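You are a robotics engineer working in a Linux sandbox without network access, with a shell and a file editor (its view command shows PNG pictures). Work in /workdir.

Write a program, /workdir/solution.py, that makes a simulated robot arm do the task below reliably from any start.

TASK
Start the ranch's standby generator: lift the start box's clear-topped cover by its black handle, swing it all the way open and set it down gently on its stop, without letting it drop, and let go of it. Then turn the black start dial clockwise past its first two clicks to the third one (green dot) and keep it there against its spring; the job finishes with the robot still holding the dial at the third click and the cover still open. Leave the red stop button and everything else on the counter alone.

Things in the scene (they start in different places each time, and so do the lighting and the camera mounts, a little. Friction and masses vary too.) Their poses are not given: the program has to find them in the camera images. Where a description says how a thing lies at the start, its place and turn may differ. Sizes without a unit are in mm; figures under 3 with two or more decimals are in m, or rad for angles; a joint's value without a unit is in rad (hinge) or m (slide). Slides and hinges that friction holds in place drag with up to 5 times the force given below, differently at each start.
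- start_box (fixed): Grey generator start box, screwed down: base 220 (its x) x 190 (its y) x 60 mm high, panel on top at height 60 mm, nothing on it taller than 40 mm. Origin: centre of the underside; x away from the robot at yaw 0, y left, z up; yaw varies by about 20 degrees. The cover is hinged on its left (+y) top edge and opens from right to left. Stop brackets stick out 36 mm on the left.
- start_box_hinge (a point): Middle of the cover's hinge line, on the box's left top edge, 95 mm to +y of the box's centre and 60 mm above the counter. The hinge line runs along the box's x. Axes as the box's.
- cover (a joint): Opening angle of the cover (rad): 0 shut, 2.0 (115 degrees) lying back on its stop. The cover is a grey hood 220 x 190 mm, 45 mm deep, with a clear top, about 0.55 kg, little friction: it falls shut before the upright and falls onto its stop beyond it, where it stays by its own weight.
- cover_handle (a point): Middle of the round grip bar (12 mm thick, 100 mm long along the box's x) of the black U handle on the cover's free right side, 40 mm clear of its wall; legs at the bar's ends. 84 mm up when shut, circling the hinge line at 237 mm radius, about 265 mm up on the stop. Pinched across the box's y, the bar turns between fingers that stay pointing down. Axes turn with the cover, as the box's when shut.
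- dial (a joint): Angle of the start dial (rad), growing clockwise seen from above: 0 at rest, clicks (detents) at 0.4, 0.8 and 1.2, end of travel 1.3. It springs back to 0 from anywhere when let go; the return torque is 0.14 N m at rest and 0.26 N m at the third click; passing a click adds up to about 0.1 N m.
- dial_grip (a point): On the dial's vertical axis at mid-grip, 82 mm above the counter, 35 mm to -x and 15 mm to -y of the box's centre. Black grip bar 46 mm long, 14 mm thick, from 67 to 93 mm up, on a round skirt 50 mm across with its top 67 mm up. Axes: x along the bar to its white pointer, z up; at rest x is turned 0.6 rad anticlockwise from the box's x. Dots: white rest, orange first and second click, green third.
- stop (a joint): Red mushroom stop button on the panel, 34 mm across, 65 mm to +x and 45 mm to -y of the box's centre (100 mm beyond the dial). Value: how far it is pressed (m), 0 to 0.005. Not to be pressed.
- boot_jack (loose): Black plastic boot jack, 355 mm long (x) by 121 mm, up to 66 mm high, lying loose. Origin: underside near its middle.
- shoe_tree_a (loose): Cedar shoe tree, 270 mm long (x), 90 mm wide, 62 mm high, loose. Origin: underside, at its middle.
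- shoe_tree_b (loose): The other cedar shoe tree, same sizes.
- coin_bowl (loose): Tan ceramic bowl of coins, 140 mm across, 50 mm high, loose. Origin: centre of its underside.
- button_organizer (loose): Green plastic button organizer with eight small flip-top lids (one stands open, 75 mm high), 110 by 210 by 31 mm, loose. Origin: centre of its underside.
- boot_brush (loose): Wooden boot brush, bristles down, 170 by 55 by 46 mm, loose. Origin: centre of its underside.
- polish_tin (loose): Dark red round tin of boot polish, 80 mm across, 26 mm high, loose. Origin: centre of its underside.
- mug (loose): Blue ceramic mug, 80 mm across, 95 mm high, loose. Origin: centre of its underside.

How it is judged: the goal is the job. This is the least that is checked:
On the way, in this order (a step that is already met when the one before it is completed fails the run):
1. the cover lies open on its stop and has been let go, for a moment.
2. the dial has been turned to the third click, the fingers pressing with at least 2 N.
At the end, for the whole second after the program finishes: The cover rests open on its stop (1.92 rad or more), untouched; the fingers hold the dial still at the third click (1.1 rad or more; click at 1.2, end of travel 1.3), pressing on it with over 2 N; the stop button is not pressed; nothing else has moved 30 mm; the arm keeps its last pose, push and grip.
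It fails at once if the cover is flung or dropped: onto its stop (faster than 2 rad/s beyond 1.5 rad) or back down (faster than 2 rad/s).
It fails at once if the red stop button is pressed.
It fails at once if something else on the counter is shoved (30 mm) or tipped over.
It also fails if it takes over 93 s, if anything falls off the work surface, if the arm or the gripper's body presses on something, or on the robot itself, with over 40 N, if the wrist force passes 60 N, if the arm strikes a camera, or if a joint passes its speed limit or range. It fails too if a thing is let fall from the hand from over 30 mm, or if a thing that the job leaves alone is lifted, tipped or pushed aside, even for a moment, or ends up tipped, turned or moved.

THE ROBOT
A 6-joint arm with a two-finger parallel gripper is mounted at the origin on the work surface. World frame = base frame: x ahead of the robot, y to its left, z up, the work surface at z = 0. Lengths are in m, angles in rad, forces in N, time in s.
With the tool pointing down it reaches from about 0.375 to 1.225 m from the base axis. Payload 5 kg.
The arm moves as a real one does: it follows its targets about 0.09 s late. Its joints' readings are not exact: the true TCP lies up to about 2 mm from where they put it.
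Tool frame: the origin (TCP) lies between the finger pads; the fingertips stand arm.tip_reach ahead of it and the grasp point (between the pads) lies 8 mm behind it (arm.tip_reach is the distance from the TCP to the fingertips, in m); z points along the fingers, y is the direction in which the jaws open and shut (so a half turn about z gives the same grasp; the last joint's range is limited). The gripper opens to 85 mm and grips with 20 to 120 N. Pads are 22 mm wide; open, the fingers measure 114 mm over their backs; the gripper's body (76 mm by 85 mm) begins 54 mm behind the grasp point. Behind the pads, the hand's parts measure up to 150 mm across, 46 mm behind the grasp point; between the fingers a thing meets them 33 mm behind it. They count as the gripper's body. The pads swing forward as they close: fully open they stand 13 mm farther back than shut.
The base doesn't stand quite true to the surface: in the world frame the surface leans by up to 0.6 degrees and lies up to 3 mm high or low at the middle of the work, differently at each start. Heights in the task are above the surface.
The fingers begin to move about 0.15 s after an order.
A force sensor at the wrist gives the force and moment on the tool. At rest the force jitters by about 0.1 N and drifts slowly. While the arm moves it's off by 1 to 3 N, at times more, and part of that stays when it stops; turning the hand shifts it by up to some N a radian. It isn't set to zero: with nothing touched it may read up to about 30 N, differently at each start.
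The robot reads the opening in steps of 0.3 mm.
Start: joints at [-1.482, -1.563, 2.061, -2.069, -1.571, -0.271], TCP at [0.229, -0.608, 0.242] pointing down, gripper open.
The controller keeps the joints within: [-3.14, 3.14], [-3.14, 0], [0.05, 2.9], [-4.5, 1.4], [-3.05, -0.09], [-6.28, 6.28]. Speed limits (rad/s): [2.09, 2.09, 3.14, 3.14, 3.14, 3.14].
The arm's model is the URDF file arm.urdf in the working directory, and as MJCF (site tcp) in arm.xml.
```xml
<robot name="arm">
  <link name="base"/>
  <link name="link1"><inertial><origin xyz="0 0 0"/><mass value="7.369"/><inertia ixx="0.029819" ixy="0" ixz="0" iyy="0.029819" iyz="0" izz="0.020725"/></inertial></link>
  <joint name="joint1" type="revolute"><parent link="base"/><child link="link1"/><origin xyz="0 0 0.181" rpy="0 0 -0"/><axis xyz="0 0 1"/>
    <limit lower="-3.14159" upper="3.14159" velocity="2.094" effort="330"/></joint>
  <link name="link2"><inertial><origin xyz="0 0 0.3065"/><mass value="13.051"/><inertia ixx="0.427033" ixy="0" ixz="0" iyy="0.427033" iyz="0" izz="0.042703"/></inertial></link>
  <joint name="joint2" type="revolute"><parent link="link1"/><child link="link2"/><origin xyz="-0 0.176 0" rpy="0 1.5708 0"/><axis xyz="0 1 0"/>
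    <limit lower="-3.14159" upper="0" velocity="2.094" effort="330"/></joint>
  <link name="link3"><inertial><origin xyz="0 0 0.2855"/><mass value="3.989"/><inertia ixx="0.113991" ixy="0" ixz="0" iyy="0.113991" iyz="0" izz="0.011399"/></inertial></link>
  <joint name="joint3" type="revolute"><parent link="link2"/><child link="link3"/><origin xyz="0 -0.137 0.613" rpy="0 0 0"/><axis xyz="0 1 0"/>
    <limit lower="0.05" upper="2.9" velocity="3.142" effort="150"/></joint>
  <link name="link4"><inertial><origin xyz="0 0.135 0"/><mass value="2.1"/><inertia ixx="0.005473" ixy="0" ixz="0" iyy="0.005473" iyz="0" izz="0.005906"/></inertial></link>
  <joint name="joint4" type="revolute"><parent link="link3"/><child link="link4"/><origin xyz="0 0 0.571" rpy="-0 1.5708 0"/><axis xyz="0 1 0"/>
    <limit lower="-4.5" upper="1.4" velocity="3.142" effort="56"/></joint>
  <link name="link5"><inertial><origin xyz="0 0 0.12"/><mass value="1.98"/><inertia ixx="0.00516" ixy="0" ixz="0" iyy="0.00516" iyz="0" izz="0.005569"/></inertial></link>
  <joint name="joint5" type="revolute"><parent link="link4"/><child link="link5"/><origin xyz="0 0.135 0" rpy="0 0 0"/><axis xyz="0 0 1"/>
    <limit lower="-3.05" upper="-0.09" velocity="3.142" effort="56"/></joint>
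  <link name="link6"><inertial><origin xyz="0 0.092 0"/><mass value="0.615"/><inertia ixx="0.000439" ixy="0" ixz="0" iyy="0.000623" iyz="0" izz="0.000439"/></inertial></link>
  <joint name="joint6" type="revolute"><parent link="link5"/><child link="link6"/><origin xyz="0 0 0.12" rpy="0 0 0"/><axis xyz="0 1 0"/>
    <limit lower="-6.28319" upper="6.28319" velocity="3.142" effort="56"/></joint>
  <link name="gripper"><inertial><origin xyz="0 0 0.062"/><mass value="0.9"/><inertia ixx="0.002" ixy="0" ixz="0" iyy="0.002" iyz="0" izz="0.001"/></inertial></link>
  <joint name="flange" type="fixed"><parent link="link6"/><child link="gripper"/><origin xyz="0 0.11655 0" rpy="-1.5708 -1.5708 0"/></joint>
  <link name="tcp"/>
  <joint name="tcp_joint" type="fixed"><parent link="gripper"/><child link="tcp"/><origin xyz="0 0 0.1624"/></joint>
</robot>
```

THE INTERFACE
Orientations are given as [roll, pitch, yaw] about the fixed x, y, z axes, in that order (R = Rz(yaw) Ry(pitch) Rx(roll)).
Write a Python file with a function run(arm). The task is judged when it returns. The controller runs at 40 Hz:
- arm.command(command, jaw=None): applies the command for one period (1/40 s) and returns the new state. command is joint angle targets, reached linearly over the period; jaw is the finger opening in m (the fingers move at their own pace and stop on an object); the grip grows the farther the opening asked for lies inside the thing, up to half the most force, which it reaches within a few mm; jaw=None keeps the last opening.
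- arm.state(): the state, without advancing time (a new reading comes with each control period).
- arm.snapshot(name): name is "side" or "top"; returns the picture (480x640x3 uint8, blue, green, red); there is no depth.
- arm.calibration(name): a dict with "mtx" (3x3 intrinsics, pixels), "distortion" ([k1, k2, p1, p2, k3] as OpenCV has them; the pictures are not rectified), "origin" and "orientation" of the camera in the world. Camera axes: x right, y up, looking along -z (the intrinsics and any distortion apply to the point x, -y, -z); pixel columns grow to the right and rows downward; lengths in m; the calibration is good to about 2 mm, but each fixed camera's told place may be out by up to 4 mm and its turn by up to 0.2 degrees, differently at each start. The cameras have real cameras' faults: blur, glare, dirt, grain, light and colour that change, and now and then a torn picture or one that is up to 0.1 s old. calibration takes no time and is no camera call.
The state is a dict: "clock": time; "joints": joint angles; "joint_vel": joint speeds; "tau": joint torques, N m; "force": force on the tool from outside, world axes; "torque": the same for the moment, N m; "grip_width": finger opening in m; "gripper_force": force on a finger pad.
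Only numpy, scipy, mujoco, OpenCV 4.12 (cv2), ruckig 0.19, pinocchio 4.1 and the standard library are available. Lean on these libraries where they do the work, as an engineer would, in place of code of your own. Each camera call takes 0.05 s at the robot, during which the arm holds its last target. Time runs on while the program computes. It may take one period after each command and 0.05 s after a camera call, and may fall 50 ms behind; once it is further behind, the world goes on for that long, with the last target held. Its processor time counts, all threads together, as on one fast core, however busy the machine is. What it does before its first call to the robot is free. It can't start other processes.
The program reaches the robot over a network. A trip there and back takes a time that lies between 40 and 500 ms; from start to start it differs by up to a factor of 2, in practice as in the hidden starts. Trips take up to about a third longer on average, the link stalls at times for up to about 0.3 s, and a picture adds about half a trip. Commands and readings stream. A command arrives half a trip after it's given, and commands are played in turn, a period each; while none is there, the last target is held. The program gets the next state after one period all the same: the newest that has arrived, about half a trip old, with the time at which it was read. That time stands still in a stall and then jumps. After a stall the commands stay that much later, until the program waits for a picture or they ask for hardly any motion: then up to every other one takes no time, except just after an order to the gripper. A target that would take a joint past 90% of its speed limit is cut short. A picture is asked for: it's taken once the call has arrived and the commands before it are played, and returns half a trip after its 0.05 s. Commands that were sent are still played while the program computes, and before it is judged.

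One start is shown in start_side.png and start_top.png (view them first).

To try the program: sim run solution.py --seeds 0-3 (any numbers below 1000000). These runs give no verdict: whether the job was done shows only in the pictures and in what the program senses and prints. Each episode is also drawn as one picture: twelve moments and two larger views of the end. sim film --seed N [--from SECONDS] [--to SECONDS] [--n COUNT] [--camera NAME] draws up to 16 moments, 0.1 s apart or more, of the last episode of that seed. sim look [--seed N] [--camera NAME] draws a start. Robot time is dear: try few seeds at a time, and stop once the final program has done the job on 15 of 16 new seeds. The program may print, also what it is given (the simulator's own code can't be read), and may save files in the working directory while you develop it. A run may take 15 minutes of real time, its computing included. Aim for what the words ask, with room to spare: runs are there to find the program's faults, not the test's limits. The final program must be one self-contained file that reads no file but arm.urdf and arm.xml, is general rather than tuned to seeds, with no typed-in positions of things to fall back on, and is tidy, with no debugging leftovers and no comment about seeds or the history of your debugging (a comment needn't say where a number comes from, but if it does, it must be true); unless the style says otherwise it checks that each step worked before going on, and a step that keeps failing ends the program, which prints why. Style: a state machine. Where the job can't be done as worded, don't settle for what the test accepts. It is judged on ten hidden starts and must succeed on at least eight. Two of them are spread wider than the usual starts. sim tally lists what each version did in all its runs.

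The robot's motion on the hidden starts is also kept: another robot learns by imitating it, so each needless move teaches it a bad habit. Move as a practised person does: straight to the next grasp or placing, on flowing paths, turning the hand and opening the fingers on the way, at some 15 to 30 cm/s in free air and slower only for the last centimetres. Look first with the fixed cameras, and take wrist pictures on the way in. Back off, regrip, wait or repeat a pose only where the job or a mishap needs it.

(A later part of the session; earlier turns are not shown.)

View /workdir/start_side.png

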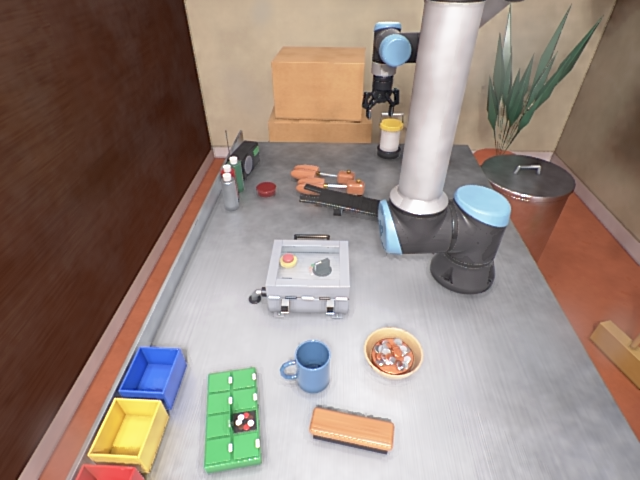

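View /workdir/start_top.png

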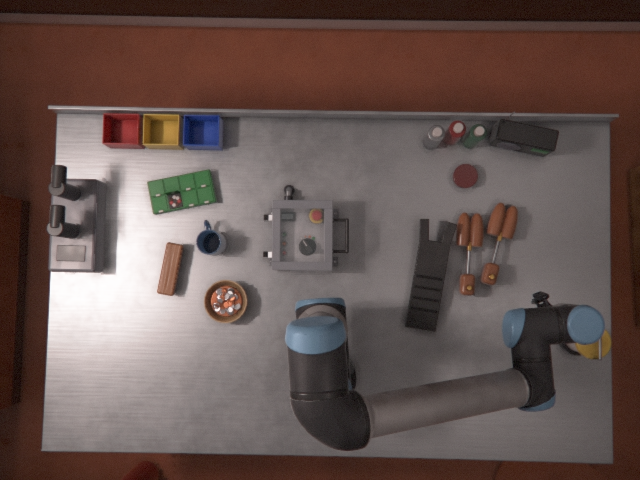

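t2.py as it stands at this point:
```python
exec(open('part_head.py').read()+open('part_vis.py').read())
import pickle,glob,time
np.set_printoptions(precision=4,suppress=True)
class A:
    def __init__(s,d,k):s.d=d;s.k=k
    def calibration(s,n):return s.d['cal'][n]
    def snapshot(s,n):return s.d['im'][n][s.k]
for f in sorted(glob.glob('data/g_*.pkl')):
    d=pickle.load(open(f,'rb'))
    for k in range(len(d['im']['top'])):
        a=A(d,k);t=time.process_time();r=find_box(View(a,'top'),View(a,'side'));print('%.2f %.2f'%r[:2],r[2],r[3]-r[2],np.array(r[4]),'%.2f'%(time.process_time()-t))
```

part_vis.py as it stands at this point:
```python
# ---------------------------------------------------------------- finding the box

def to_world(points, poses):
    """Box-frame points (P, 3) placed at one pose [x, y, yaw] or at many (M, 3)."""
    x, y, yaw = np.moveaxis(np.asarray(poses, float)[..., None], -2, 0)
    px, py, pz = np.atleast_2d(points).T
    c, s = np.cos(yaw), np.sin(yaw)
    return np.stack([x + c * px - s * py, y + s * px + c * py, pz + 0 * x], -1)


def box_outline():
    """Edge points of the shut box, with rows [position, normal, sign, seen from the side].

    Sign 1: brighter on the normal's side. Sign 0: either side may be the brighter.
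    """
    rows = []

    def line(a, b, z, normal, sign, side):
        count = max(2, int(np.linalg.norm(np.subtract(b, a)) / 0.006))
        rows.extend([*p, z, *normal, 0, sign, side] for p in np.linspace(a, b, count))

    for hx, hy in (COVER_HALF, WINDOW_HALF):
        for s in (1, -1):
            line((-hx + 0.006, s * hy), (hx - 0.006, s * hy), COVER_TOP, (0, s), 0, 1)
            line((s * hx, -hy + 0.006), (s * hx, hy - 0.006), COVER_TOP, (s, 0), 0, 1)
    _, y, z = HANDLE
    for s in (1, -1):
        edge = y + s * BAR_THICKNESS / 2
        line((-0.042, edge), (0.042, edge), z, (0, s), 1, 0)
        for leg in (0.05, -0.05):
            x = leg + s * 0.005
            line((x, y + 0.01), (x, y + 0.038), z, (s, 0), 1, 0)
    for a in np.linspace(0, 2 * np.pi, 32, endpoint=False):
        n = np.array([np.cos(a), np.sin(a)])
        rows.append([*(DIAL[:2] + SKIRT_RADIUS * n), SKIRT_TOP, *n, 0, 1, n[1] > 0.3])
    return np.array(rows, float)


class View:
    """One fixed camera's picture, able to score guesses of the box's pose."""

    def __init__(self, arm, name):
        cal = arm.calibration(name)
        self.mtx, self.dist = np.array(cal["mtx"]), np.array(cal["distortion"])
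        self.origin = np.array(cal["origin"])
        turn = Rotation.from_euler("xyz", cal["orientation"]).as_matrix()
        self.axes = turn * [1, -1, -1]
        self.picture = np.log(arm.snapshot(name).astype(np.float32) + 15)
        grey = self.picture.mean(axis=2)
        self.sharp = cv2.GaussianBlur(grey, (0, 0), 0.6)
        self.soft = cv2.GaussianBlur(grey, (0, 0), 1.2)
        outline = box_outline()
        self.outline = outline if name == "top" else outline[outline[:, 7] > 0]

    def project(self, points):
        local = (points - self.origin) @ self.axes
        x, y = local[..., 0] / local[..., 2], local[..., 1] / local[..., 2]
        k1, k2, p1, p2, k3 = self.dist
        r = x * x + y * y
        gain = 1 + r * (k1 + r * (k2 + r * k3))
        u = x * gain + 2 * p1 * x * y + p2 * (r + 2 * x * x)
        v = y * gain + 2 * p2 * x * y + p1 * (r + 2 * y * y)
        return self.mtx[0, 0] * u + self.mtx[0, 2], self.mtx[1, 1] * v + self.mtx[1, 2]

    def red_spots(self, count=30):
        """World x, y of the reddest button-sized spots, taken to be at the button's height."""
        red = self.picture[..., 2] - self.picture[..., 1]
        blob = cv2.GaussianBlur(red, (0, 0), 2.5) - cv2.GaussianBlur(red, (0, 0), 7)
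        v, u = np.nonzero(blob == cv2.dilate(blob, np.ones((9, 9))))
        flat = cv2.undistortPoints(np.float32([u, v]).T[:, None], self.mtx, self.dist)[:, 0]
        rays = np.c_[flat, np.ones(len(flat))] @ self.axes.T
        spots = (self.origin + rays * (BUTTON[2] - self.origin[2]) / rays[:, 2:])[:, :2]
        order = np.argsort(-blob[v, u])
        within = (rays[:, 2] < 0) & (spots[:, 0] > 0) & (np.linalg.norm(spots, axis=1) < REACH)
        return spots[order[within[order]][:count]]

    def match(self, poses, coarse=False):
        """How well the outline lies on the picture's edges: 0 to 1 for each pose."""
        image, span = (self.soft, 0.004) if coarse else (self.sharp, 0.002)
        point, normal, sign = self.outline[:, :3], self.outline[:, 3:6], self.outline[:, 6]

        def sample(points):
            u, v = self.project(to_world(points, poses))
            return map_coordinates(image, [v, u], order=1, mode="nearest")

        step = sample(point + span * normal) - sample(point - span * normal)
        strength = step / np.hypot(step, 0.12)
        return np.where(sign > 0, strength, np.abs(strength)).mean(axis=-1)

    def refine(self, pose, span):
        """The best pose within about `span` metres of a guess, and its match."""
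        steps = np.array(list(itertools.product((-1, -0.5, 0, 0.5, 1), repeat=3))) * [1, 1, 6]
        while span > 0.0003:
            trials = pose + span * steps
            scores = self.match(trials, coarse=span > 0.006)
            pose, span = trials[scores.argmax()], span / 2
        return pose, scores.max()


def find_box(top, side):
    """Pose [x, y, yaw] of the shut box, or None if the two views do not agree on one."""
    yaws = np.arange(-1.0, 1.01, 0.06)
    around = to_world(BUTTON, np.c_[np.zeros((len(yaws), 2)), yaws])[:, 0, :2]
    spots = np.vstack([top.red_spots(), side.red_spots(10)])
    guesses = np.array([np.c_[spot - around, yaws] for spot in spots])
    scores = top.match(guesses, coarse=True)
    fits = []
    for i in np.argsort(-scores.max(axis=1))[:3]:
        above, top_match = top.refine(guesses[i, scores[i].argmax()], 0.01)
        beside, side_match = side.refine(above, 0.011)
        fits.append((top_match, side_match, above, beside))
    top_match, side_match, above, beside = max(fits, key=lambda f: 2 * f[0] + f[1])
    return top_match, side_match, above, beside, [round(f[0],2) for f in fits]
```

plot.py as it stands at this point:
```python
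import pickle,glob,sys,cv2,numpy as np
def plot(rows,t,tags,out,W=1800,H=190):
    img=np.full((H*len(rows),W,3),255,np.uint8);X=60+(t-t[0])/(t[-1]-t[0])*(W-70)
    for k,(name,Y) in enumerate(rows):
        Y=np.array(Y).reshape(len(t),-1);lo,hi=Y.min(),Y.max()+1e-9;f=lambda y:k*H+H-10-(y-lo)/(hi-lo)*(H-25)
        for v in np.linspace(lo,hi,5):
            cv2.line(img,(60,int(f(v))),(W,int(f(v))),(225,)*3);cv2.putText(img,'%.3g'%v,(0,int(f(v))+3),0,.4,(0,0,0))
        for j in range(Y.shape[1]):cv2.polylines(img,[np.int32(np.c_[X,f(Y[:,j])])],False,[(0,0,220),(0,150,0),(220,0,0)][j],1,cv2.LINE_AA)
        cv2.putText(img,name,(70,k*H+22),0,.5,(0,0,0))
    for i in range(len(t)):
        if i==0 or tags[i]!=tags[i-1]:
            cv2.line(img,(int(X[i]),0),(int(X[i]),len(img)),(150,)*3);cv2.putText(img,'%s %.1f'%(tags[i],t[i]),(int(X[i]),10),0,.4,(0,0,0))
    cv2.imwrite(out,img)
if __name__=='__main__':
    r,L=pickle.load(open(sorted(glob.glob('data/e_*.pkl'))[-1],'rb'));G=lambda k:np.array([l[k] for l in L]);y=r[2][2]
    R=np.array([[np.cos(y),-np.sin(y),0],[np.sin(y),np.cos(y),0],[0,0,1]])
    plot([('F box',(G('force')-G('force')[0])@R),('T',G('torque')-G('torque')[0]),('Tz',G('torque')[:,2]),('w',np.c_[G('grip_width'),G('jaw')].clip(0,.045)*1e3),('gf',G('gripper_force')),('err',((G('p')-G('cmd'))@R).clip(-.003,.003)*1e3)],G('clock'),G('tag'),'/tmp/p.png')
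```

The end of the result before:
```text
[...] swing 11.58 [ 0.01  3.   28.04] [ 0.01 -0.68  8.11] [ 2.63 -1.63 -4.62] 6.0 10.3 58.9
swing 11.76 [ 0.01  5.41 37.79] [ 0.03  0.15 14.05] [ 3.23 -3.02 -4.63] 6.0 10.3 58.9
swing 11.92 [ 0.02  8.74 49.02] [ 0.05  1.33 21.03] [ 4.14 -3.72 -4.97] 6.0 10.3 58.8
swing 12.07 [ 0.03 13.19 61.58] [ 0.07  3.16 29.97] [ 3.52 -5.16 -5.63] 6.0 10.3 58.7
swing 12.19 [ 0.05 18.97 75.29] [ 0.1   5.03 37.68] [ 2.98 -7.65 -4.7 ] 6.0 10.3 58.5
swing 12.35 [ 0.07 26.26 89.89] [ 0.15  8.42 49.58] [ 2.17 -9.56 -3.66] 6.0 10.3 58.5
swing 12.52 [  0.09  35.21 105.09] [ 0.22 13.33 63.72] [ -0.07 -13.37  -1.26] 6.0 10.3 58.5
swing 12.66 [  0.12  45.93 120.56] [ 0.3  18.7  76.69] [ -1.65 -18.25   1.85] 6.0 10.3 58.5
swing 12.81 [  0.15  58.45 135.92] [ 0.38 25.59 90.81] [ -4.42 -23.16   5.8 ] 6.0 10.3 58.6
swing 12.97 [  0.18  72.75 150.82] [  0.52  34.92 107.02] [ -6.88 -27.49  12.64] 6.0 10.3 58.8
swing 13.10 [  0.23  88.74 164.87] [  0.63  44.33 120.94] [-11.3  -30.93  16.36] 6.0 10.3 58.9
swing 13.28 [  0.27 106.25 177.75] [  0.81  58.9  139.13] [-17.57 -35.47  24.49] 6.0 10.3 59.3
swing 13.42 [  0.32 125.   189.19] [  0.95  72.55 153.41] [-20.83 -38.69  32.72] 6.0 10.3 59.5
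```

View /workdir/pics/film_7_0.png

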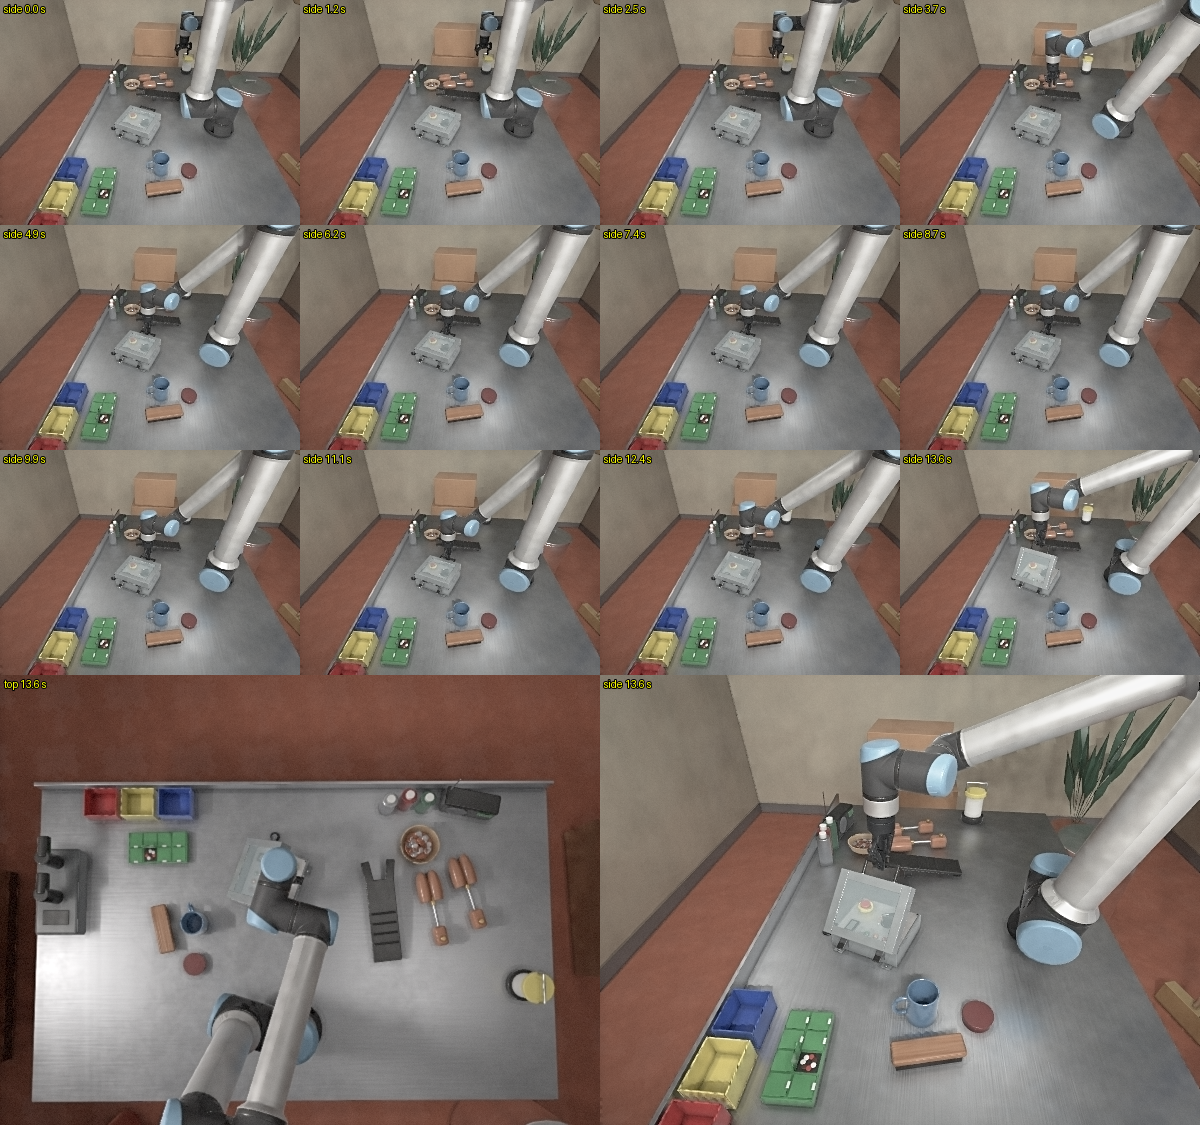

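```bash
cd /workdir; cat > part_head.py <<'E'
"""Start the standby generator: open the start box's cover, then hold its dial at the third click.

The box is found by fitting its outline in the two fixed cameras. The few millimetres that
the cameras leave open are felt out with the wrist sensor while the fingers close and move.
"""
import itertools
from collections import deque

import cv2
import mujoco
import numpy as np
import ruckig
from scipy.ndimage import map_coordinates
from scipy.spatial.transform import Rotation

PERIOD = 1 / 40
UP = np.array([0.0, 0.0, 1.0])

# The start box, in its own frame.
COVER_HALF, WINDOW_HALF, COVER_TOP = (0.110, 0.095), (0.084, 0.069), 0.105
HANDLE = np.array([0.0, -0.141, 0.084])
DIAL = np.array([-0.035, -0.015, 0.082])
BUTTON = np.array([0.065, -0.045, 0.088])
BAR_THICKNESS, DIAL_THICKNESS = 0.012, 0.014
SKIRT_RADIUS, SKIRT_TOP = 0.025, 0.067
HANDLE_RADIUS, HANDLE_RISE = 0.2372, 0.1013  # about the hinge; angle above it when shut
COVER_OPEN = 2.0
DIAL_REST, THIRD_CLICK = 0.6, 1.2

# The robot.
REACH = 1.0
GRASP_DEPTH = 0.008  # from the TCP back to the middle of the pads
STIFFNESS = 55e3  # N/m between the TCP, as the joints report it, and a held thing
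FORCE_NOISE = 2.5  # smaller readings are not acted on
OVERLOAD = 45.0
HANDLE_GAP, DIAL_GAP = 0.034, 0.040  # finger openings on the way in and out
TRAVEL_SPEED = 0.28
MAX_TRIES = 3


E
python3 - <<'E'
s=open('part_vis.py').read()
s=s.replace('''        point, normal, sign = self.outline[:, :3], self.outline[:, 3:6], self.outline[:, 6]
''','''        outline = self.outline[::2] if coarse else self.outline
        point, normal, sign = outline[:, :3], outline[:, 3:6], outline[:, 6]
''')
s=s.replace('''        steps = np.array(list(itertools.product((-1, -0.5, 0, 0.5, 1), repeat=3))) * [1, 1, 6]
        while span > 0.0003:
            trials = pose + span * steps
            scores = self.match(trials, coarse=span > 0.006)
            pose, span = trials[scores.argmax()], span / 2
''','''        ticks = np.linspace(-1, 1, 7)
        while span > 0.0002:
            trials = pose + span * np.array(list(itertools.product(ticks, ticks, 6 * ticks)))
            scores = self.match(trials, coarse=span > 0.006)
            pose, span = trials[scores.argmax()], span * (ticks[1] - ticks[0]) * 0.7
            ticks = np.linspace(-1, 1, 3)
''')
i=s.index('    fits = []')
s=s[:i]+'''    fits = [top.refine(guesses[i, scores[i].argmax()], 0.01)
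            for i in np.argsort(-scores.max(axis=1))[:3]]
    above, top_match = max(fits, key=lambda fit: fit[1])
    beside, side_match = side.refine(above, 0.012)
    return top_match, side_match, above, beside, [round(f[1],2) for f in fits]
'''
open('part_vis.py','w').write(s)
E
python3 t2.py
cat > part_move.py <<'E'


# ---------------------------------------------------------------- moving the hand

class StepFailed(Exception):
    """A step did not work; `resume` is the state to try again from, if there is one."""

    def __init__(self, reason, resume=None):
        super().__init__(reason)
        self.resume = resume


def profile(distance, speed, acceleration, end_speed=0.0):
    """Distance covered after each period of a jerk-limited move from rest."""
    goal, trajectory = ruckig.InputParameter(1), ruckig.Trajectory(1)
    goal.current_position, goal.target_position = [0.0], [distance]
    goal.target_velocity = [end_speed]
    goal.max_velocity, goal.max_acceleration = [speed], [acceleration]
    goal.max_jerk = [4 * acceleration]
    ruckig.Ruckig(1).calculate(goal, trajectory)
    times = np.linspace(0, trajectory.duration, int(trajectory.duration / PERIOD) + 2)
    return [trajectory.at_time(t)[0][0] for t in times[1:]]


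def heading(yaw):
    return np.array([np.cos(yaw), np.sin(yaw), 0.0])


class Hand:
    """The gripper, always pointing down: its targets (pos, yaw, jaw) and its senses."""

    def __init__(self, arm):
        self.arm = arm
        self.model = mujoco.MjModel.from_xml_path("arm.xml")
        self.data = mujoco.MjData(self.model)
        self.state = arm.state()
        self.joints = np.array(self.state["joints"])
        self.pos, turn = self.forward(self.joints)
        self.yaw, self.jaw = np.arctan2(turn[1, 0], turn[0, 0]), self.width
        self.felt_pos, self.fresh = self.pos, False
        self.readings = deque([np.r_[self.state["force"], self.state["torque"]]], maxlen=4)
        self.tare()

    @property
    def width(self):
        return self.state["grip_width"]

    @property
    def squeeze(self):
        return self.state["gripper_force"]

    @property
    def force(self):
        return self.readings[-1][:3] - self.zero[:3]

    @property
    def twist(self):
        """Moment on the hand about the vertical."""
        return np.mean(self.readings, axis=0)[5] - self.zero[5]

    @property
    def relaxed_pos(self):
        """Where the TCP would feel no force. Made of one reading, so link delay cancels."""
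        return self.felt_pos + self.force / STIFFNESS

    def tare(self):
        self.zero = np.mean(self.readings, axis=0)

    def forward(self, joints):
        self.data.qpos[:] = joints
        mujoco.mj_kinematics(self.model, self.data)
        return self.data.site_xpos[0].copy(), self.data.site_xmat[0].reshape(3, 3).copy()

    def step(self, pos=None, yaw=None, jaw=None):
        """Send one period's target; whatever is not given stays as it was."""
        self.pos = self.pos if pos is None else pos
        self.yaw = self.yaw if yaw is None else yaw
        self.jaw = self.jaw if jaw is None else jaw
        goal = np.array([heading(self.yaw), heading(self.yaw - np.pi / 2), -UP]).T
        jacobian = np.zeros((6, 6))
        for _ in range(2):
            at, turn = self.forward(self.joints)
            mujoco.mj_comPos(self.model, self.data)
            mujoco.mj_jacSite(self.model, self.data, jacobian[:3], jacobian[3:], 0)
            error = np.r_[self.pos - at, Rotation.from_matrix(goal @ turn.T).as_rotvec()]
            self.joints = self.joints + np.linalg.solve(jacobian, error)
        clock = self.state["clock"]
        self.state = self.arm.command(self.joints, self.jaw)
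        self.fresh = self.state["clock"] > clock
        if self.fresh:
            self.readings.append(np.r_[self.state["force"], self.state["torque"]])
            self.felt_pos = self.forward(self.state["joints"])[0]

    def wait_for(self, condition, seconds=2.0):
        """Hold still until the condition is true; tells whether it came true in time."""
        for _ in range(int(seconds / PERIOD)):
            if condition():
                return True
            self.step()
        return False

    def travel(self, points, yaw, jaw=None):
        """Follow the Bezier curve with these further control points, turning on the way.

        Tells whether the end was reached without bumping into anything.
        """
        control = np.array([self.pos, *points])[None]
        u = np.linspace(0, 1, 300)[:, None, None]
        while control.shape[1] > 1:
            control = (1 - u) * control[:, :-1] + u * control[:, 1:]
        curve = control[:, 0]
        length = np.r_[0, np.cumsum(np.linalg.norm(np.diff(curve, axis=0), axis=1))]
        start_yaw = self.yaw
        for s in profile(length[-1], TRAVEL_SPEED, 0.4):
            part = np.clip((s / length[-1] - 0.1) / 0.8, 0, 1)
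            self.step(np.array([np.interp(s, length, axis) for axis in curve.T]),
                      start_yaw + (yaw - start_yaw) * part * part * (3 - 2 * part), jaw)
            if self.force[2] > OVERLOAD / 2 and s > length[-1] / 2:
                return False
        arrived = self.wait_for(lambda: np.linalg.norm(self.felt_pos - self.pos) < 0.001)
        return arrived and self.force[2] < OVERLOAD / 4

    def pinch(self, thickness, bite, slide):
        """Close on a fixed bar, sliding along `slide` until the bar is midway between the pads.

        `bite` is how far inside the bar the fingers are sent. Tells whether it is held.
        """
        across = heading(self.yaw + np.pi / 2)
        self.tare()
        self.jaw = min(self.jaw, thickness + 0.016)
        middle, steady = self.pos @ across, 0
        for _ in range(int(5 / PERIOD)):
            push = self.force @ across
            if abs(push) > FORCE_NOISE:
                slack = max(self.width - thickness, 0) / 2
                middle = self.relaxed_pos @ across + np.sign(push) * slack
            shift = np.clip(0.4 * (middle - self.pos @ across), -0.0008, 0.0008)
            self.step(self.pos + slide * shift / (slide @ across),
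                      jaw=max(self.jaw - 0.012 * PERIOD, thickness - bite))
            held = abs(self.width - thickness) < 0.0025 and self.squeeze > abs(push) / 2 + 5
            steady = (steady + self.fresh) if held and abs(push) < 8 else 0
            if steady >= 5:
                return True
        return False


class HandleArc:
    """The TCP's circle about the hinge, its centre corrected by a Kalman filter on the force."""

    def __init__(self, hand, yaw):
        self.hand = hand
        self.along, self.left = heading(yaw), heading(yaw + np.pi / 2)
        self.centre = hand.pos - HANDLE_RADIUS * self.radial(0.0)
        self.spread = self.covariance(0.0003, 0.0005, 0.004)

    def covariance(self, along, left, up):
        axes = np.array([self.along * along, self.left * left, UP * up])
        return axes.T @ axes

    def radial(self, angle):
        return UP * np.sin(angle + HANDLE_RISE) - self.left * np.cos(angle + HANDLE_RISE)

    def tangent(self, angle):
        return self.radial(angle + np.pi / 2)

    def roll(self, angle):
        """Early in the swing the cover's weight makes the turning bar roll down the pads."""
        return UP * BAR_THICKNESS / 2 * np.clip(angle, 0, 0.7)

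    def felt_angle(self):
        spoke = self.hand.felt_pos - self.centre
        return np.arctan2(spoke[2], -spoke @ self.left) - HANDLE_RISE

    def step(self, angle):
        hand = self.hand
        hand.step(self.centre + HANDLE_RADIUS * self.radial(angle) + self.roll(angle))
        if not hand.fresh:
            return
        if hand.width < BAR_THICKNESS - 0.0025 or hand.squeeze < 1:
            raise StepFailed("the handle slipped out of the fingers")
        if np.linalg.norm(hand.force) > OVERLOAD:
            raise StepFailed("the cover resists too much")
        felt = self.felt_angle()
        self.spread += self.covariance(0.0001, 0.00003, 0.00015)
        for axis, length in ((self.radial(felt), HANDLE_RADIUS), (self.along, 0.0)):
            gain = self.spread @ axis / (axis @ self.spread @ axis + 0.0006 ** 2)
            self.spread -= np.outer(gain, axis @ self.spread)
            if abs(hand.force @ axis) > FORCE_NOISE:
                spoke = hand.relaxed_pos - self.roll(felt) - self.centre
                self.centre = self.centre + gain * (spoke @ axis - length)


# ---------------------------------------------------------------- the job

class Job:
    """Each state is a method that returns the next state, or raises StepFailed."""

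    def __init__(self, arm):
        self.arm = arm
        self.hand = Hand(arm)
        self.box = None
        self.arc = None

    def run(self):
        state, failures = self.look, {}
        while state:
            try:
                state = state()
            except StepFailed as failure:
                name = state.__name__
                failures[name] = failures.get(name, 0) + 1
                print(f"{name}: {failure}")
                if failure.resume is None or failures[name] >= MAX_TRIES:
                    print("Giving up: the generator was not started.")
                    return
                state = failure.resume
        print("The cover is open and the dial is held at the third click.")

    def look(self):
        r = find_box(View(self.arm, "top"), View(self.arm, "side"))
        print(r); self.r = r
        self.box = (r[2] + r[3]) / 2
        return self.reach_handle

    def handle_pos(self):
        return to_world(HANDLE, self.box)[0] - (GRASP_DEPTH + 0.002) * UP

    def dial_pos(self):
        return to_world(DIAL, self.box)[0] + 0.004 * UP

    def reach_handle(self):
        hand, goal = self.hand, self.handle_pos()
        if not hand.travel([goal + 0.17 * UP, goal + 0.12 * UP, goal], self.box[2], HANDLE_GAP):
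            raise StepFailed("bumped into something on the way to the handle")
        return self.grip_handle

    def grip_handle(self):
        if not self.hand.pinch(BAR_THICKNESS, 0.0013, heading(self.box[2] + np.pi / 2)):
            raise StepFailed("the handle is not between the fingers")
        print('handle shift', (self.hand.pos - self.handle_pos())*1e3)
        self.box[:2] += (self.hand.pos - self.handle_pos())[:2]
        return self.swing_cover

    def swing_cover(self):
        self.arc = HandleArc(self.hand, self.box[2])
        for angle in profile(COVER_OPEN - 0.03, 0.55, 0.5, 0.025):
            self.arc.step(angle)
        return self.set_cover_down

    def set_cover_down(self):
        hand, arc = self.hand, self.arc
        tangent, free = arc.tangent(COVER_OPEN), None
        for angle in np.arange(COVER_OPEN - 0.03, COVER_OPEN + 0.07, 0.025 * PERIOD):
            arc.step(angle)
            push = -hand.force @ tangent
            if push > 5:
                print('seat', angle, arc.felt_angle())
                return self.release_handle
        raise StepFailed("the cover's stop was not felt")

    def release_handle(self):
        hand = self.hand
        hand.step(jaw=HANDLE_GAP)
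        if not hand.wait_for(lambda: hand.width > BAR_THICKNESS + 0.008 and hand.squeeze < 1):
            raise StepFailed("the fingers did not let go of the handle")
        return self.reach_dial

    def reach_dial(self):
        hand, goal = self.hand, self.dial_pos()
        clear = hand.pos + 0.08 * UP
        above = np.r_[goal[:2], clear[2]]
        if not hand.travel([clear, clear, above, goal + 0.12 * UP, goal], self.box[2] + DIAL_REST, DIAL_GAP):
            raise StepFailed("bumped into something on the way to the dial")
        return self.grip_dial

    def grip_dial(self):
        if not self.hand.pinch(DIAL_THICKNESS, 0.006, heading(self.box[2])):
            raise StepFailed("the dial is not between the fingers")
        print('dial shift', (self.hand.pos - self.dial_pos())*1e3)
        return self.turn_dial

    def follow_dial(self, yaw=None):
        hand = self.hand
        pos = hand.pos
        if np.linalg.norm(hand.force[:2]) > FORCE_NOISE:
            pos = pos + 0.15 * (hand.relaxed_pos - pos) * [1, 1, 0]
        hand.step(pos, yaw)

    def turn_dial(self):
        start = self.hand.yaw
        for angle in profile(THIRD_CLICK + 0.14, 0.5, 1.0):
            self.follow_dial(start - angle)
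        for _ in range(30):
            self.follow_dial()
        return None


def run(arm):
    Job(arm).run()
E
cat > dev_tail.py <<'E'

import pickle,time,sys
def run(arm):
    L=[];pics={'cal':{n:arm.calibration(n) for n in('top','side')},'im':{'top':[],'side':[]}}
    class P:
        tip_reach=arm.tip_reach
        state=staticmethod(arm.state);calibration=staticmethod(arm.calibration)
        def snapshot(s,n):
            im=arm.snapshot(n);pics['im'][n].append(im);return im
        def command(s,q,jaw=None):
            st=arm.command(q,jaw);f=sys._getframe(1)
            while f.f_back.f_code.co_name!='run':f=f.f_back
            h=job.hand;p,R=h.forward(st['joints'])
            L.append(dict(st,tag=f.f_code.co_name,cmd=h.pos,cyaw=h.yaw,jaw=jaw,p=p,yaw=np.arctan2(R[1,0],R[0,0]),zero=h.zero,centre=job.arc.centre if job.arc else np.zeros(3)));return st
    job=Job(P());name='%d'%(time.time()*1e6)
    try: job.run()
    finally:
        print('log',name)
        pickle.dump((job.box,L),open('data/e_%s.pkl'%name,'wb'));pickle.dump(pics,open('data/g_%s.pkl'%name,'wb'))
E
cat > plot2.py <<'E'
from plot import *
f=sorted(glob.glob('data/e_*%s*.pkl'%(sys.argv[1] if len(sys.argv)>1 else '')))[-1]
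box,L=pickle.load(open(f,'rb'));L=[l for l in L if l['tag']!='reach_handle'];G=lambda k:np.array([l[k] for l in L]);y=box[2]
R=np.array([[np.cos(y),-np.sin(y),0],[np.sin(y),np.cos(y),0],[0,0,1]]);C=G('centre');k=np.argmax(C.any(1));C[:k]=C[k]
plot([('F box',(G('force')-G('zero')[:,:3])@R),('Tz',G('torque')[:,2]-G('zero')[:,5]),('w',np.c_[G('grip_width'),G('jaw')].clip(0,.025)*1e3),('gf',G('gripper_force')),('centre',(C-C[0])@R*1e3),('dial',(y+.6-G('yaw')))],G('clock'),G('tag'),'/tmp/p.png')
E
cat part_head.py part_vis.py part_move.py dev_tail.py > dev.py; sim run dev.py --seeds 0; python3 plot2.py
```

View /tmp/p.png

```text
0.53 0.56 [ 0.5634 -0.0495  0.2385] [ 0.0013 -0.002  -0.0145] [0.53 0.53 0.29] 0.22
0.53 0.56 [ 0.5635 -0.0492  0.2368] [ 0.0012 -0.0023 -0.0125] [0.53 0.53 0.28] 0.24
0.63 0.51 [ 0.5594 -0.0518 -0.2882] [-0.0004  0.0079 -0.0031] [0.63 0.28 0.36] 0.24
0.63 0.53 [ 0.5596 -0.0518 -0.2904] [-0.0026  0.0029  0.0041] [0.63 0.29 0.29] 0.22
0.45 0.49 [ 0.5203  0.0773 -0.333 ] [-0.0039  0.     -0.0051] [0.45 0.3  0.28] 0.25
0.46 0.48 [ 0.5203  0.0774 -0.3304] [-0.0037  0.     -0.0065] [0.46 0.29 0.27] 0.24
0.57 0.66 [0.4689 0.1698 0.4556] [ 0.0055 -0.0063 -0.0034] [0.57 0.57 0.32] 0.26
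0.57 0.66 [0.4691 0.17   0.4547] [ 0.0053 -0.0067 -0.0022] [0.57 0.57 0.32] 0.25
0.57 0.34 [0.5163 0.1288 0.0057] [0.     0.0006 0.01  ] [0.57 0.25 0.27] 0.21
0.58 0.33 [0.5158 0.129  0.0086] [0.0006 0.     0.0072] [0.58 0.26 0.26] 0.20
0.58 0.49 [ 0.5399 -0.0522 -0.6073] [ 0.0081  0.0037 -0.0053] [0.58 0.25 0.31] 0.19
0.58 0.50 [ 0.5399 -0.0522 -0.6089] [0.0083 0.0038 0.0015] [0.58 0.25 0.31] 0.19
seed 0: stopped at 13.47 s: the force at the wrist passed 60 N (13.47 s)
  peaks (forces smoothed over 0.04 s; joint_speed as a share of its limit): {'wrist_N': 60.15, 'joint_speed': 0.29}
  printed:
    (np.float32(0.4549423), np.float32(0.48565522), array([ 0.52033548,  0.07733076, -0.33303611]), array([ 0.51643431,  0.07733076, -0.33809936]), [np.float32(0.45), np.float32(0.3), np.float32(0.28)])
    handle shift [-5.20654887e-01 -1.49288395e+00  3.33066907e-13]
    seat 2.003125000000005 1.9831821955606468
    log 1799217149488796
seed 0 drawn, picture: /workdir/pics/film_8_0.png
1 run
```

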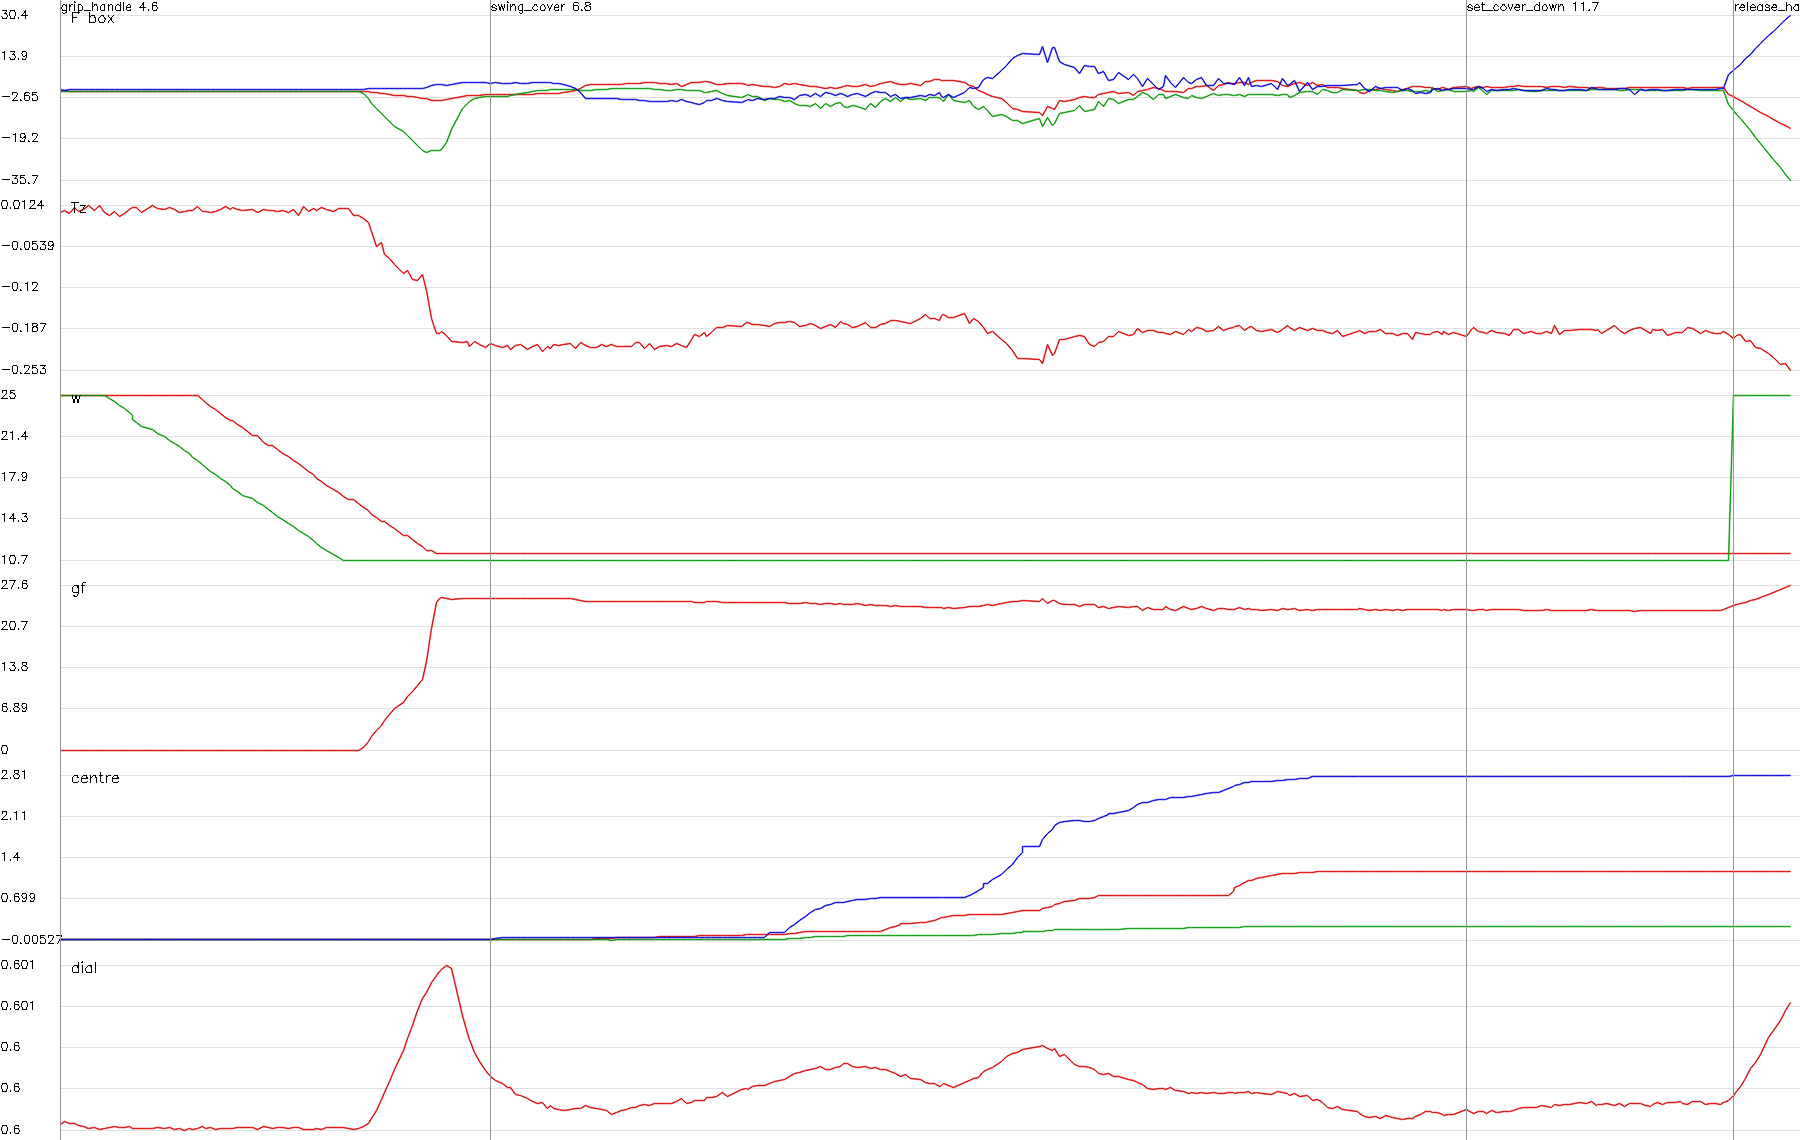

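```bash
cd /workdir; python3 - <<'E'
s=open('part_move.py').read()
def rep(a,b):
    global s
    assert s.count(a)==1,a
    s=s.replace(a,b)
def between(a,b,new):
    global s
    i=s.index(a);j=s.index(b,i);s=s[:i]+new+s[j:]
rep('''end_speed=0.0):
    """Distance covered after each period of a jerk-limited move from rest."""''','''start_speed=0.0, end_speed=0.0):
    """Distance covered after each period of a jerk-limited move."""''')
rep("goal.target_velocity = [end_speed]","goal.current_velocity, goal.target_velocity = [start_speed], [end_speed]")
rep('''        arrived = self.wait_for(lambda: np.linalg.norm(self.felt_pos - self.pos) < 0.001)
        return arrived and self.force[2] < OVERLOAD / 4
''','''        return True
''')
between('''        self.tare()
        self.jaw = min''','''            push = self.force @ across''','''        self.jaw = min(self.jaw, thickness + 0.016)
        middle, steady, arrived = self.pos @ across, 0, False
        for _ in range(int(6 / PERIOD)):
            if not arrived:
                if self.force[2] > OVERLOAD / 3:
                    return False
                arrived = np.linalg.norm(self.felt_pos - self.pos) < 0.001
                if arrived and np.linalg.norm(self.force) < 8:
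                    self.tare()
''')
rep("if abs(push) > FORCE_NOISE:","if arrived and self.squeeze > 0.5 and abs(push) > FORCE_NOISE:")
rep("0.012 * PERIOD","0.009 * PERIOD")
rep("np.clip(angle, 0, 0.7)","np.clip(angle, 0, 0.9)")
between("    def step(self, angle):","        if not hand.fresh",'''    def point(self, angle):
        return self.centre + HANDLE_RADIUS * self.radial(angle) + self.roll(angle)

    def step(self, angle):
        hand = self.hand
        hand.step(self.point(angle))
''')
between("    def tangent(","    def roll(","")
rep("(GRASP_DEPTH + 0.002)","(GRASP_DEPTH + 0.005)")
rep("0.0013, heading","0.0012, heading")
rep("profile(COVER_OPEN - 0.03, 0.55, 0.5, 0.025)","profile(EASE_ANGLE, 0.55, 0.5, end_speed=0.15)")
between("    def set_cover_down","    def reach_dial",'''    def set_cover_down(self):
        """Ease the pinch, so the cover rides on the leading finger until its stop takes it."""
        hand = self.hand
        for angle in profile(COVER_OPEN - EASE_ANGLE, 0.15, 0.11, start_speed=0.15):
            hand.step(self.arc.point(EASE_ANGLE + angle),
                      jaw=min(hand.jaw + 0.022 * PERIOD, BAR_THICKNESS + 0.014))
        return self.release_handle

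    def release_handle(self):
        hand = self.hand
        hand.step(jaw=HANDLE_GAP)
        if not hand.wait_for(lambda: hand.width > HANDLE_GAP - 0.004 and hand.squeeze < 0.1):
            raise StepFailed("the fingers did not let go of the handle")
        return self.reach_dial

''')
open('part_move.py','w').write(s)
s=open('part_head.py').read()
rep("COVER_OPEN = 2.0","COVER_OPEN, EASE_ANGLE = 2.0, 1.88  # on its stop; where setting it down begins")
open('part_head.py','w').write(s)
E
sed -i "s/('gf',G('gripper_force'))/('gf',G('gripper_force')),('gf low',G('gripper_force').clip(0,3))/" plot2.py
cat part_head.py part_vis.py part_move.py dev_tail.py > dev.py; sim run dev.py --seeds 0; python3 plot2.py
```

View /tmp/p.png

```text
seed 0: ran (6.27 s, 0.09 s of it while the program computed)
  peaks (forces smoothed over 0.04 s; joint_speed as a share of its limit): {'wrist_N': 33.56, 'joint_speed': 0.29}
  printed:
    (np.float32(0.4549423), np.float32(0.48565522), array([ 0.52033548,  0.07733076, -0.33303611]), array([ 0.51643431,  0.07733076, -0.33809936]), [np.float32(0.45), np.float32(0.3), np.float32(0.28)])
    grip_handle: the handle is not between the fingers
    Giving up: the generator was not started.
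    log 1799217258706903
seed 0 drawn, picture: /workdir/pics/film_9_0.png
1 run
```

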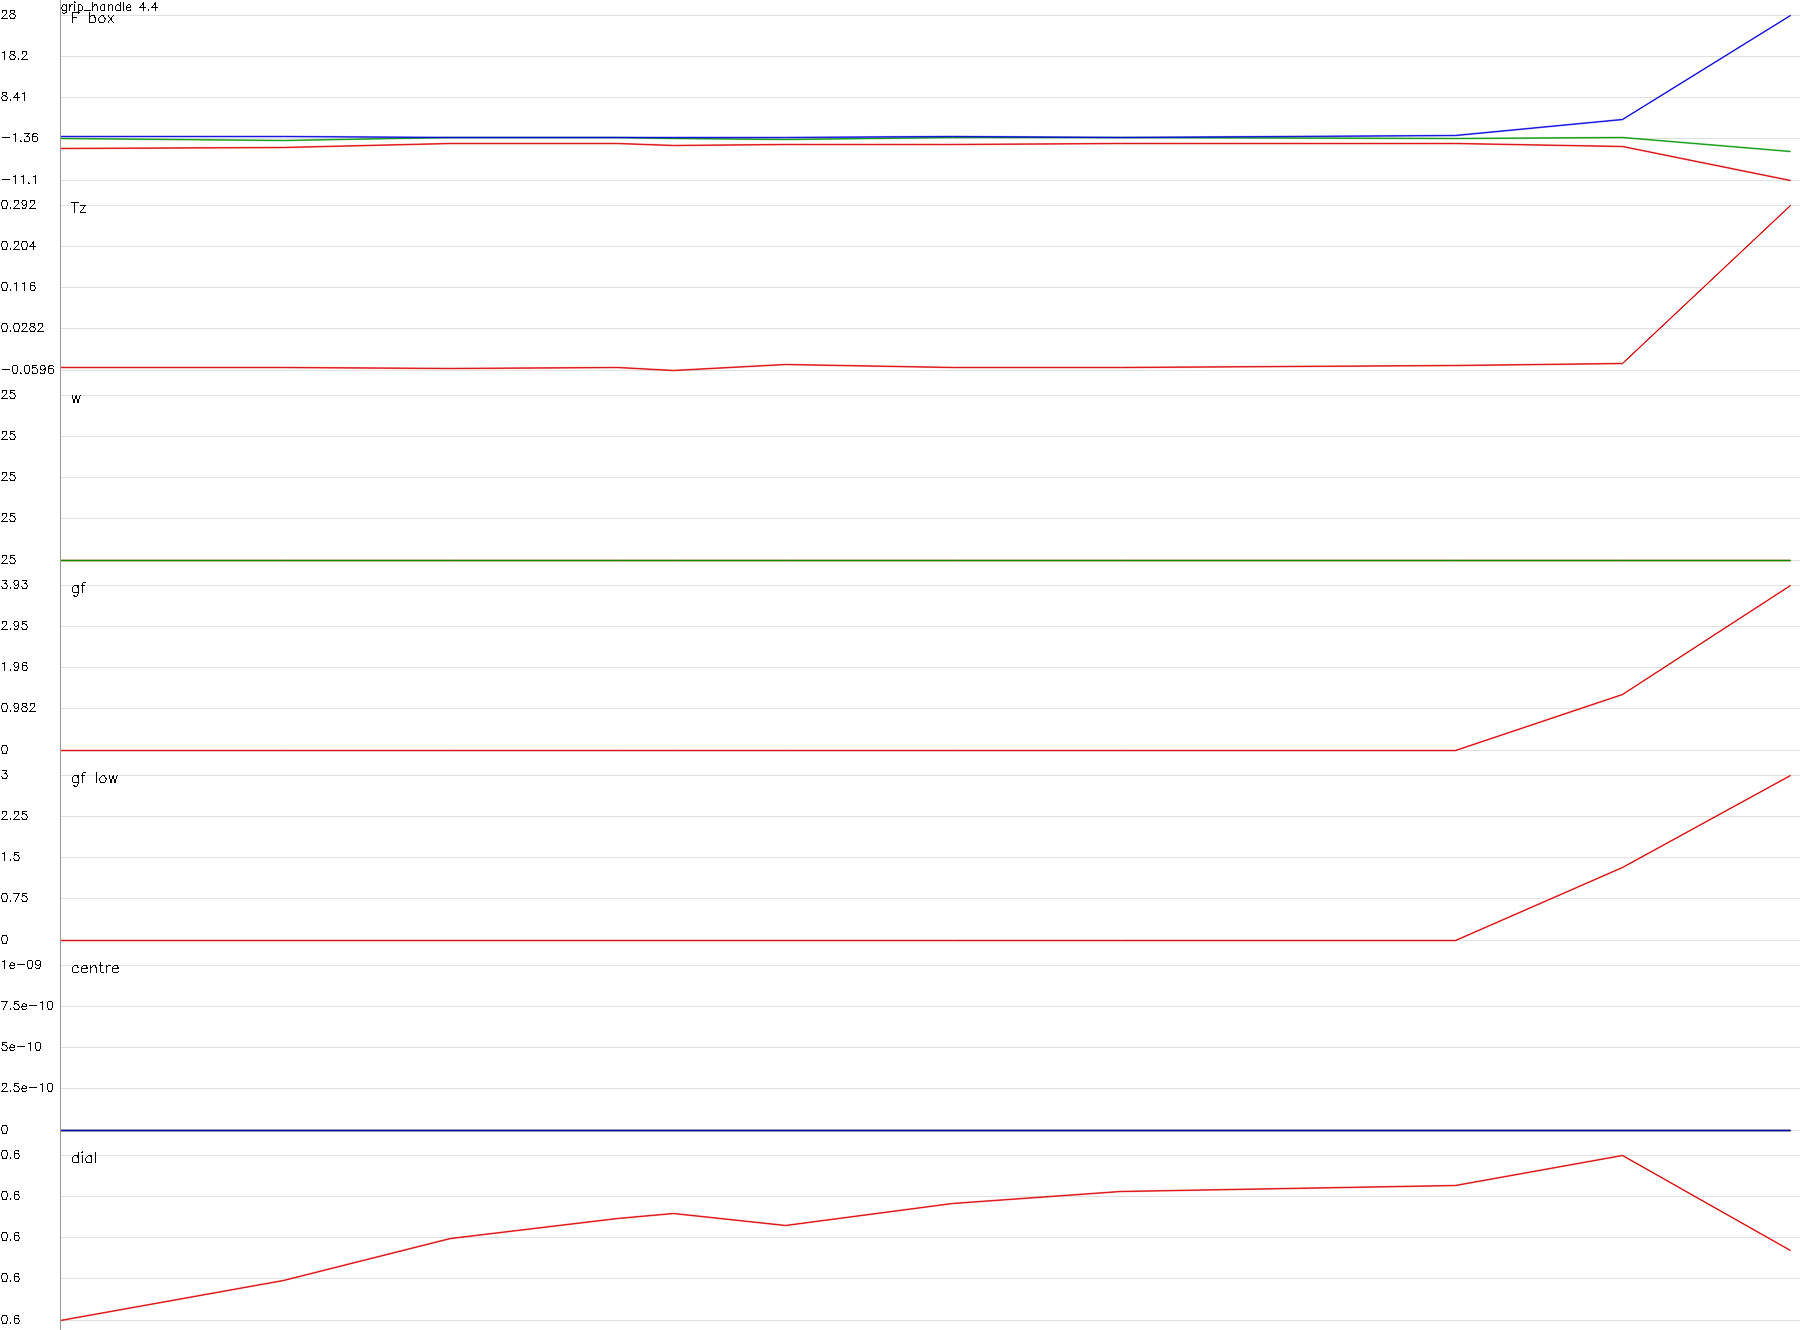

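```bash
cd /workdir; python3 -c "
import pickle,glob,numpy as np
np.set_printoptions(precision=2,suppress=True,linewidth=200)
box,L=pickle.load(open(sorted(glob.glob('data/e_*.pkl'))[-1],'rb'));y=box[2]
R=np.array([[np.cos(y),-np.sin(y),0],[np.sin(y),np.cos(y),0],[0,0,1]]);b=L[-4]
for l in L[-14:]:print(l['tag'],'%.2f'%l['clock'],(l['p']-[*box[:2],0])@R*1e3,(l['force']-b['force'])@R,(l['torque']-b['torque'])@R,'%.1f %.1f %.1f'%(l['jaw']*1e3,l['grip_width']*1e3,l['gripper_force']))
box,L=pickle.load(open(sorted(glob.glob('data/e_*.pkl'))[-2],'rb'));b=L[[l['tag'] for l in L].index('grip_handle')]
for l in L:
  if l['tag']=='grip_handle' and l['gripper_force']>1:print((l['force']-b['force'])@R,(l['torque']-b['torque'])@R)
"; sim film --seed 0 --from 4.2 --to 6 --n 2
```

```text
reach_handle 4.32 [  -0.11 -141.39   98.21] [-0.15 -0.53  0.4 ] [ 0.02  0.   -0.  ] 34.0 34.0 0.0
reach_handle 4.34 [  -0.11 -141.26   94.75] [-0.55 -1.13 -0.23] [0.01 0.   0.  ] 34.0 34.0 0.0
reach_handle 4.37 [  -0.12 -141.17   91.55] [-1.01 -0.66 -0.17] [ 0.01 -0.    0.  ] 34.0 34.0 0.0
grip_handle 4.39 [  -0.13 -141.1    88.58] [-1.14 -0.22  0.2 ] [ 0.01 -0.   -0.  ] 27.8 34.0 0.0
grip_handle 4.42 [  -0.08 -141.06   85.06] [-0.87 -0.88  0.22] [ 0.01 -0.01 -0.  ] 27.6 34.0 0.0
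grip_handle 4.45 [  -0.07 -141.04   82.7 ] [ 0.01 -0.12 -0.15] [ 0. -0. -0.] 27.3 34.0 0.0
grip_handle 4.47 [  -0.11 -141.02   80.54] [-0.12 -0.03 -0.14] [ 0. -0. -0.] 27.1 34.0 0.0
grip_handle 4.48 [  -0.12 -141.01   79.89] [-0.45 -0.33  0.01] [ 0.01  0.   -0.01] 26.9 34.0 0.0
grip_handle 4.50 [  -0.14 -141.     78.64] [-0.2  -0.63  0.04] [ 0.   -0.01  0.01] 26.7 34.0 0.0
grip_handle 4.53 [  -0.15 -141.     77.  ] [-0.16 -0.12  0.19] [ 0. -0. -0.] 26.4 34.0 0.0
grip_handle 4.55 [  -0.16 -140.99   75.6 ] [0. 0. 0.] [0. 0. 0.] 26.2 34.0 0.0
grip_handle 4.60 [  -0.17 -140.99   73.48] [-0.13 -0.4   0.5 ] [0. 0. 0.] 26.0 34.0 0.0
grip_handle 4.62 [  -0.14 -140.99   72.79] [-0.78 -0.11  4.21] [0.39 0.14 0.01] 25.8 34.0 1.3
grip_handle 4.65 [   0.06 -140.99   72.37] [-8.68 -3.45 28.95] [0.58 1.99 0.35] 25.5 34.0 3.9
[-0.33 -3.04  0.44] [-0.77  0.05 -0.02]
[-0.56 -4.97  0.61] [-1.25  0.1  -0.03]
[-0.69 -6.83  0.51] [-1.75  0.16 -0.05]
[-0.9  -8.97  0.42] [-2.26  0.21 -0.05]
[ -1.14 -10.04   0.42] [-2.63  0.25 -0.07]
[ -1.35 -12.17   0.41] [-3.15  0.32 -0.07]
[ -1.55 -14.14   0.56] [-3.66  0.37 -0.08]
[ -1.92 -16.13   0.51] [-4.22  0.49 -0.1 ]
[ -2.09 -17.96   0.38] [-4.74  0.56 -0.09]
[ -2.32 -19.89   0.44] [-5.25  0.63 -0.11]
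[ -2.57 -21.81   0.41] [-5.78  0.69 -0.11]
[ -2.95 -23.85   0.43] [-6.3   0.76 -0.1 ]
[ -3.11 -24.58   0.78] [-6.49  0.82 -0.13]
[ -3.69 -23.88   1.83] [-6.34  0.94 -0.17]
[ -3.9  -23.72   2.26] [-6.3   1.04 -0.2 ]
[ -3.9  -23.63   2.12] [-6.26  1.03 -0.2 ]
[ -3.84 -23.36   2.06] [-6.2   1.   -0.19]
[ -3.49 -20.44   1.94] [-5.4   0.89 -0.2 ]
[ -2.95 -15.57   2.05] [-4.09  0.75 -0.21]
[-2.23 -7.06  2.9 ] [-1.86  0.57 -0.21]
[-1.83 -4.83  3.03] [-1.29  0.51 -0.21]
[-1.74 -4.36  2.99] [-1.14  0.49 -0.22]
[-1.58 -3.07  3.1 ] [-0.82  0.45 -0.21]
[-1.57 -2.69  3.04] [-0.69  0.41 -0.21]
[-1.41 -2.36  2.94] [-0.64  0.38 -0.22]
picture: /workdir/pics/part_0_0.png
```

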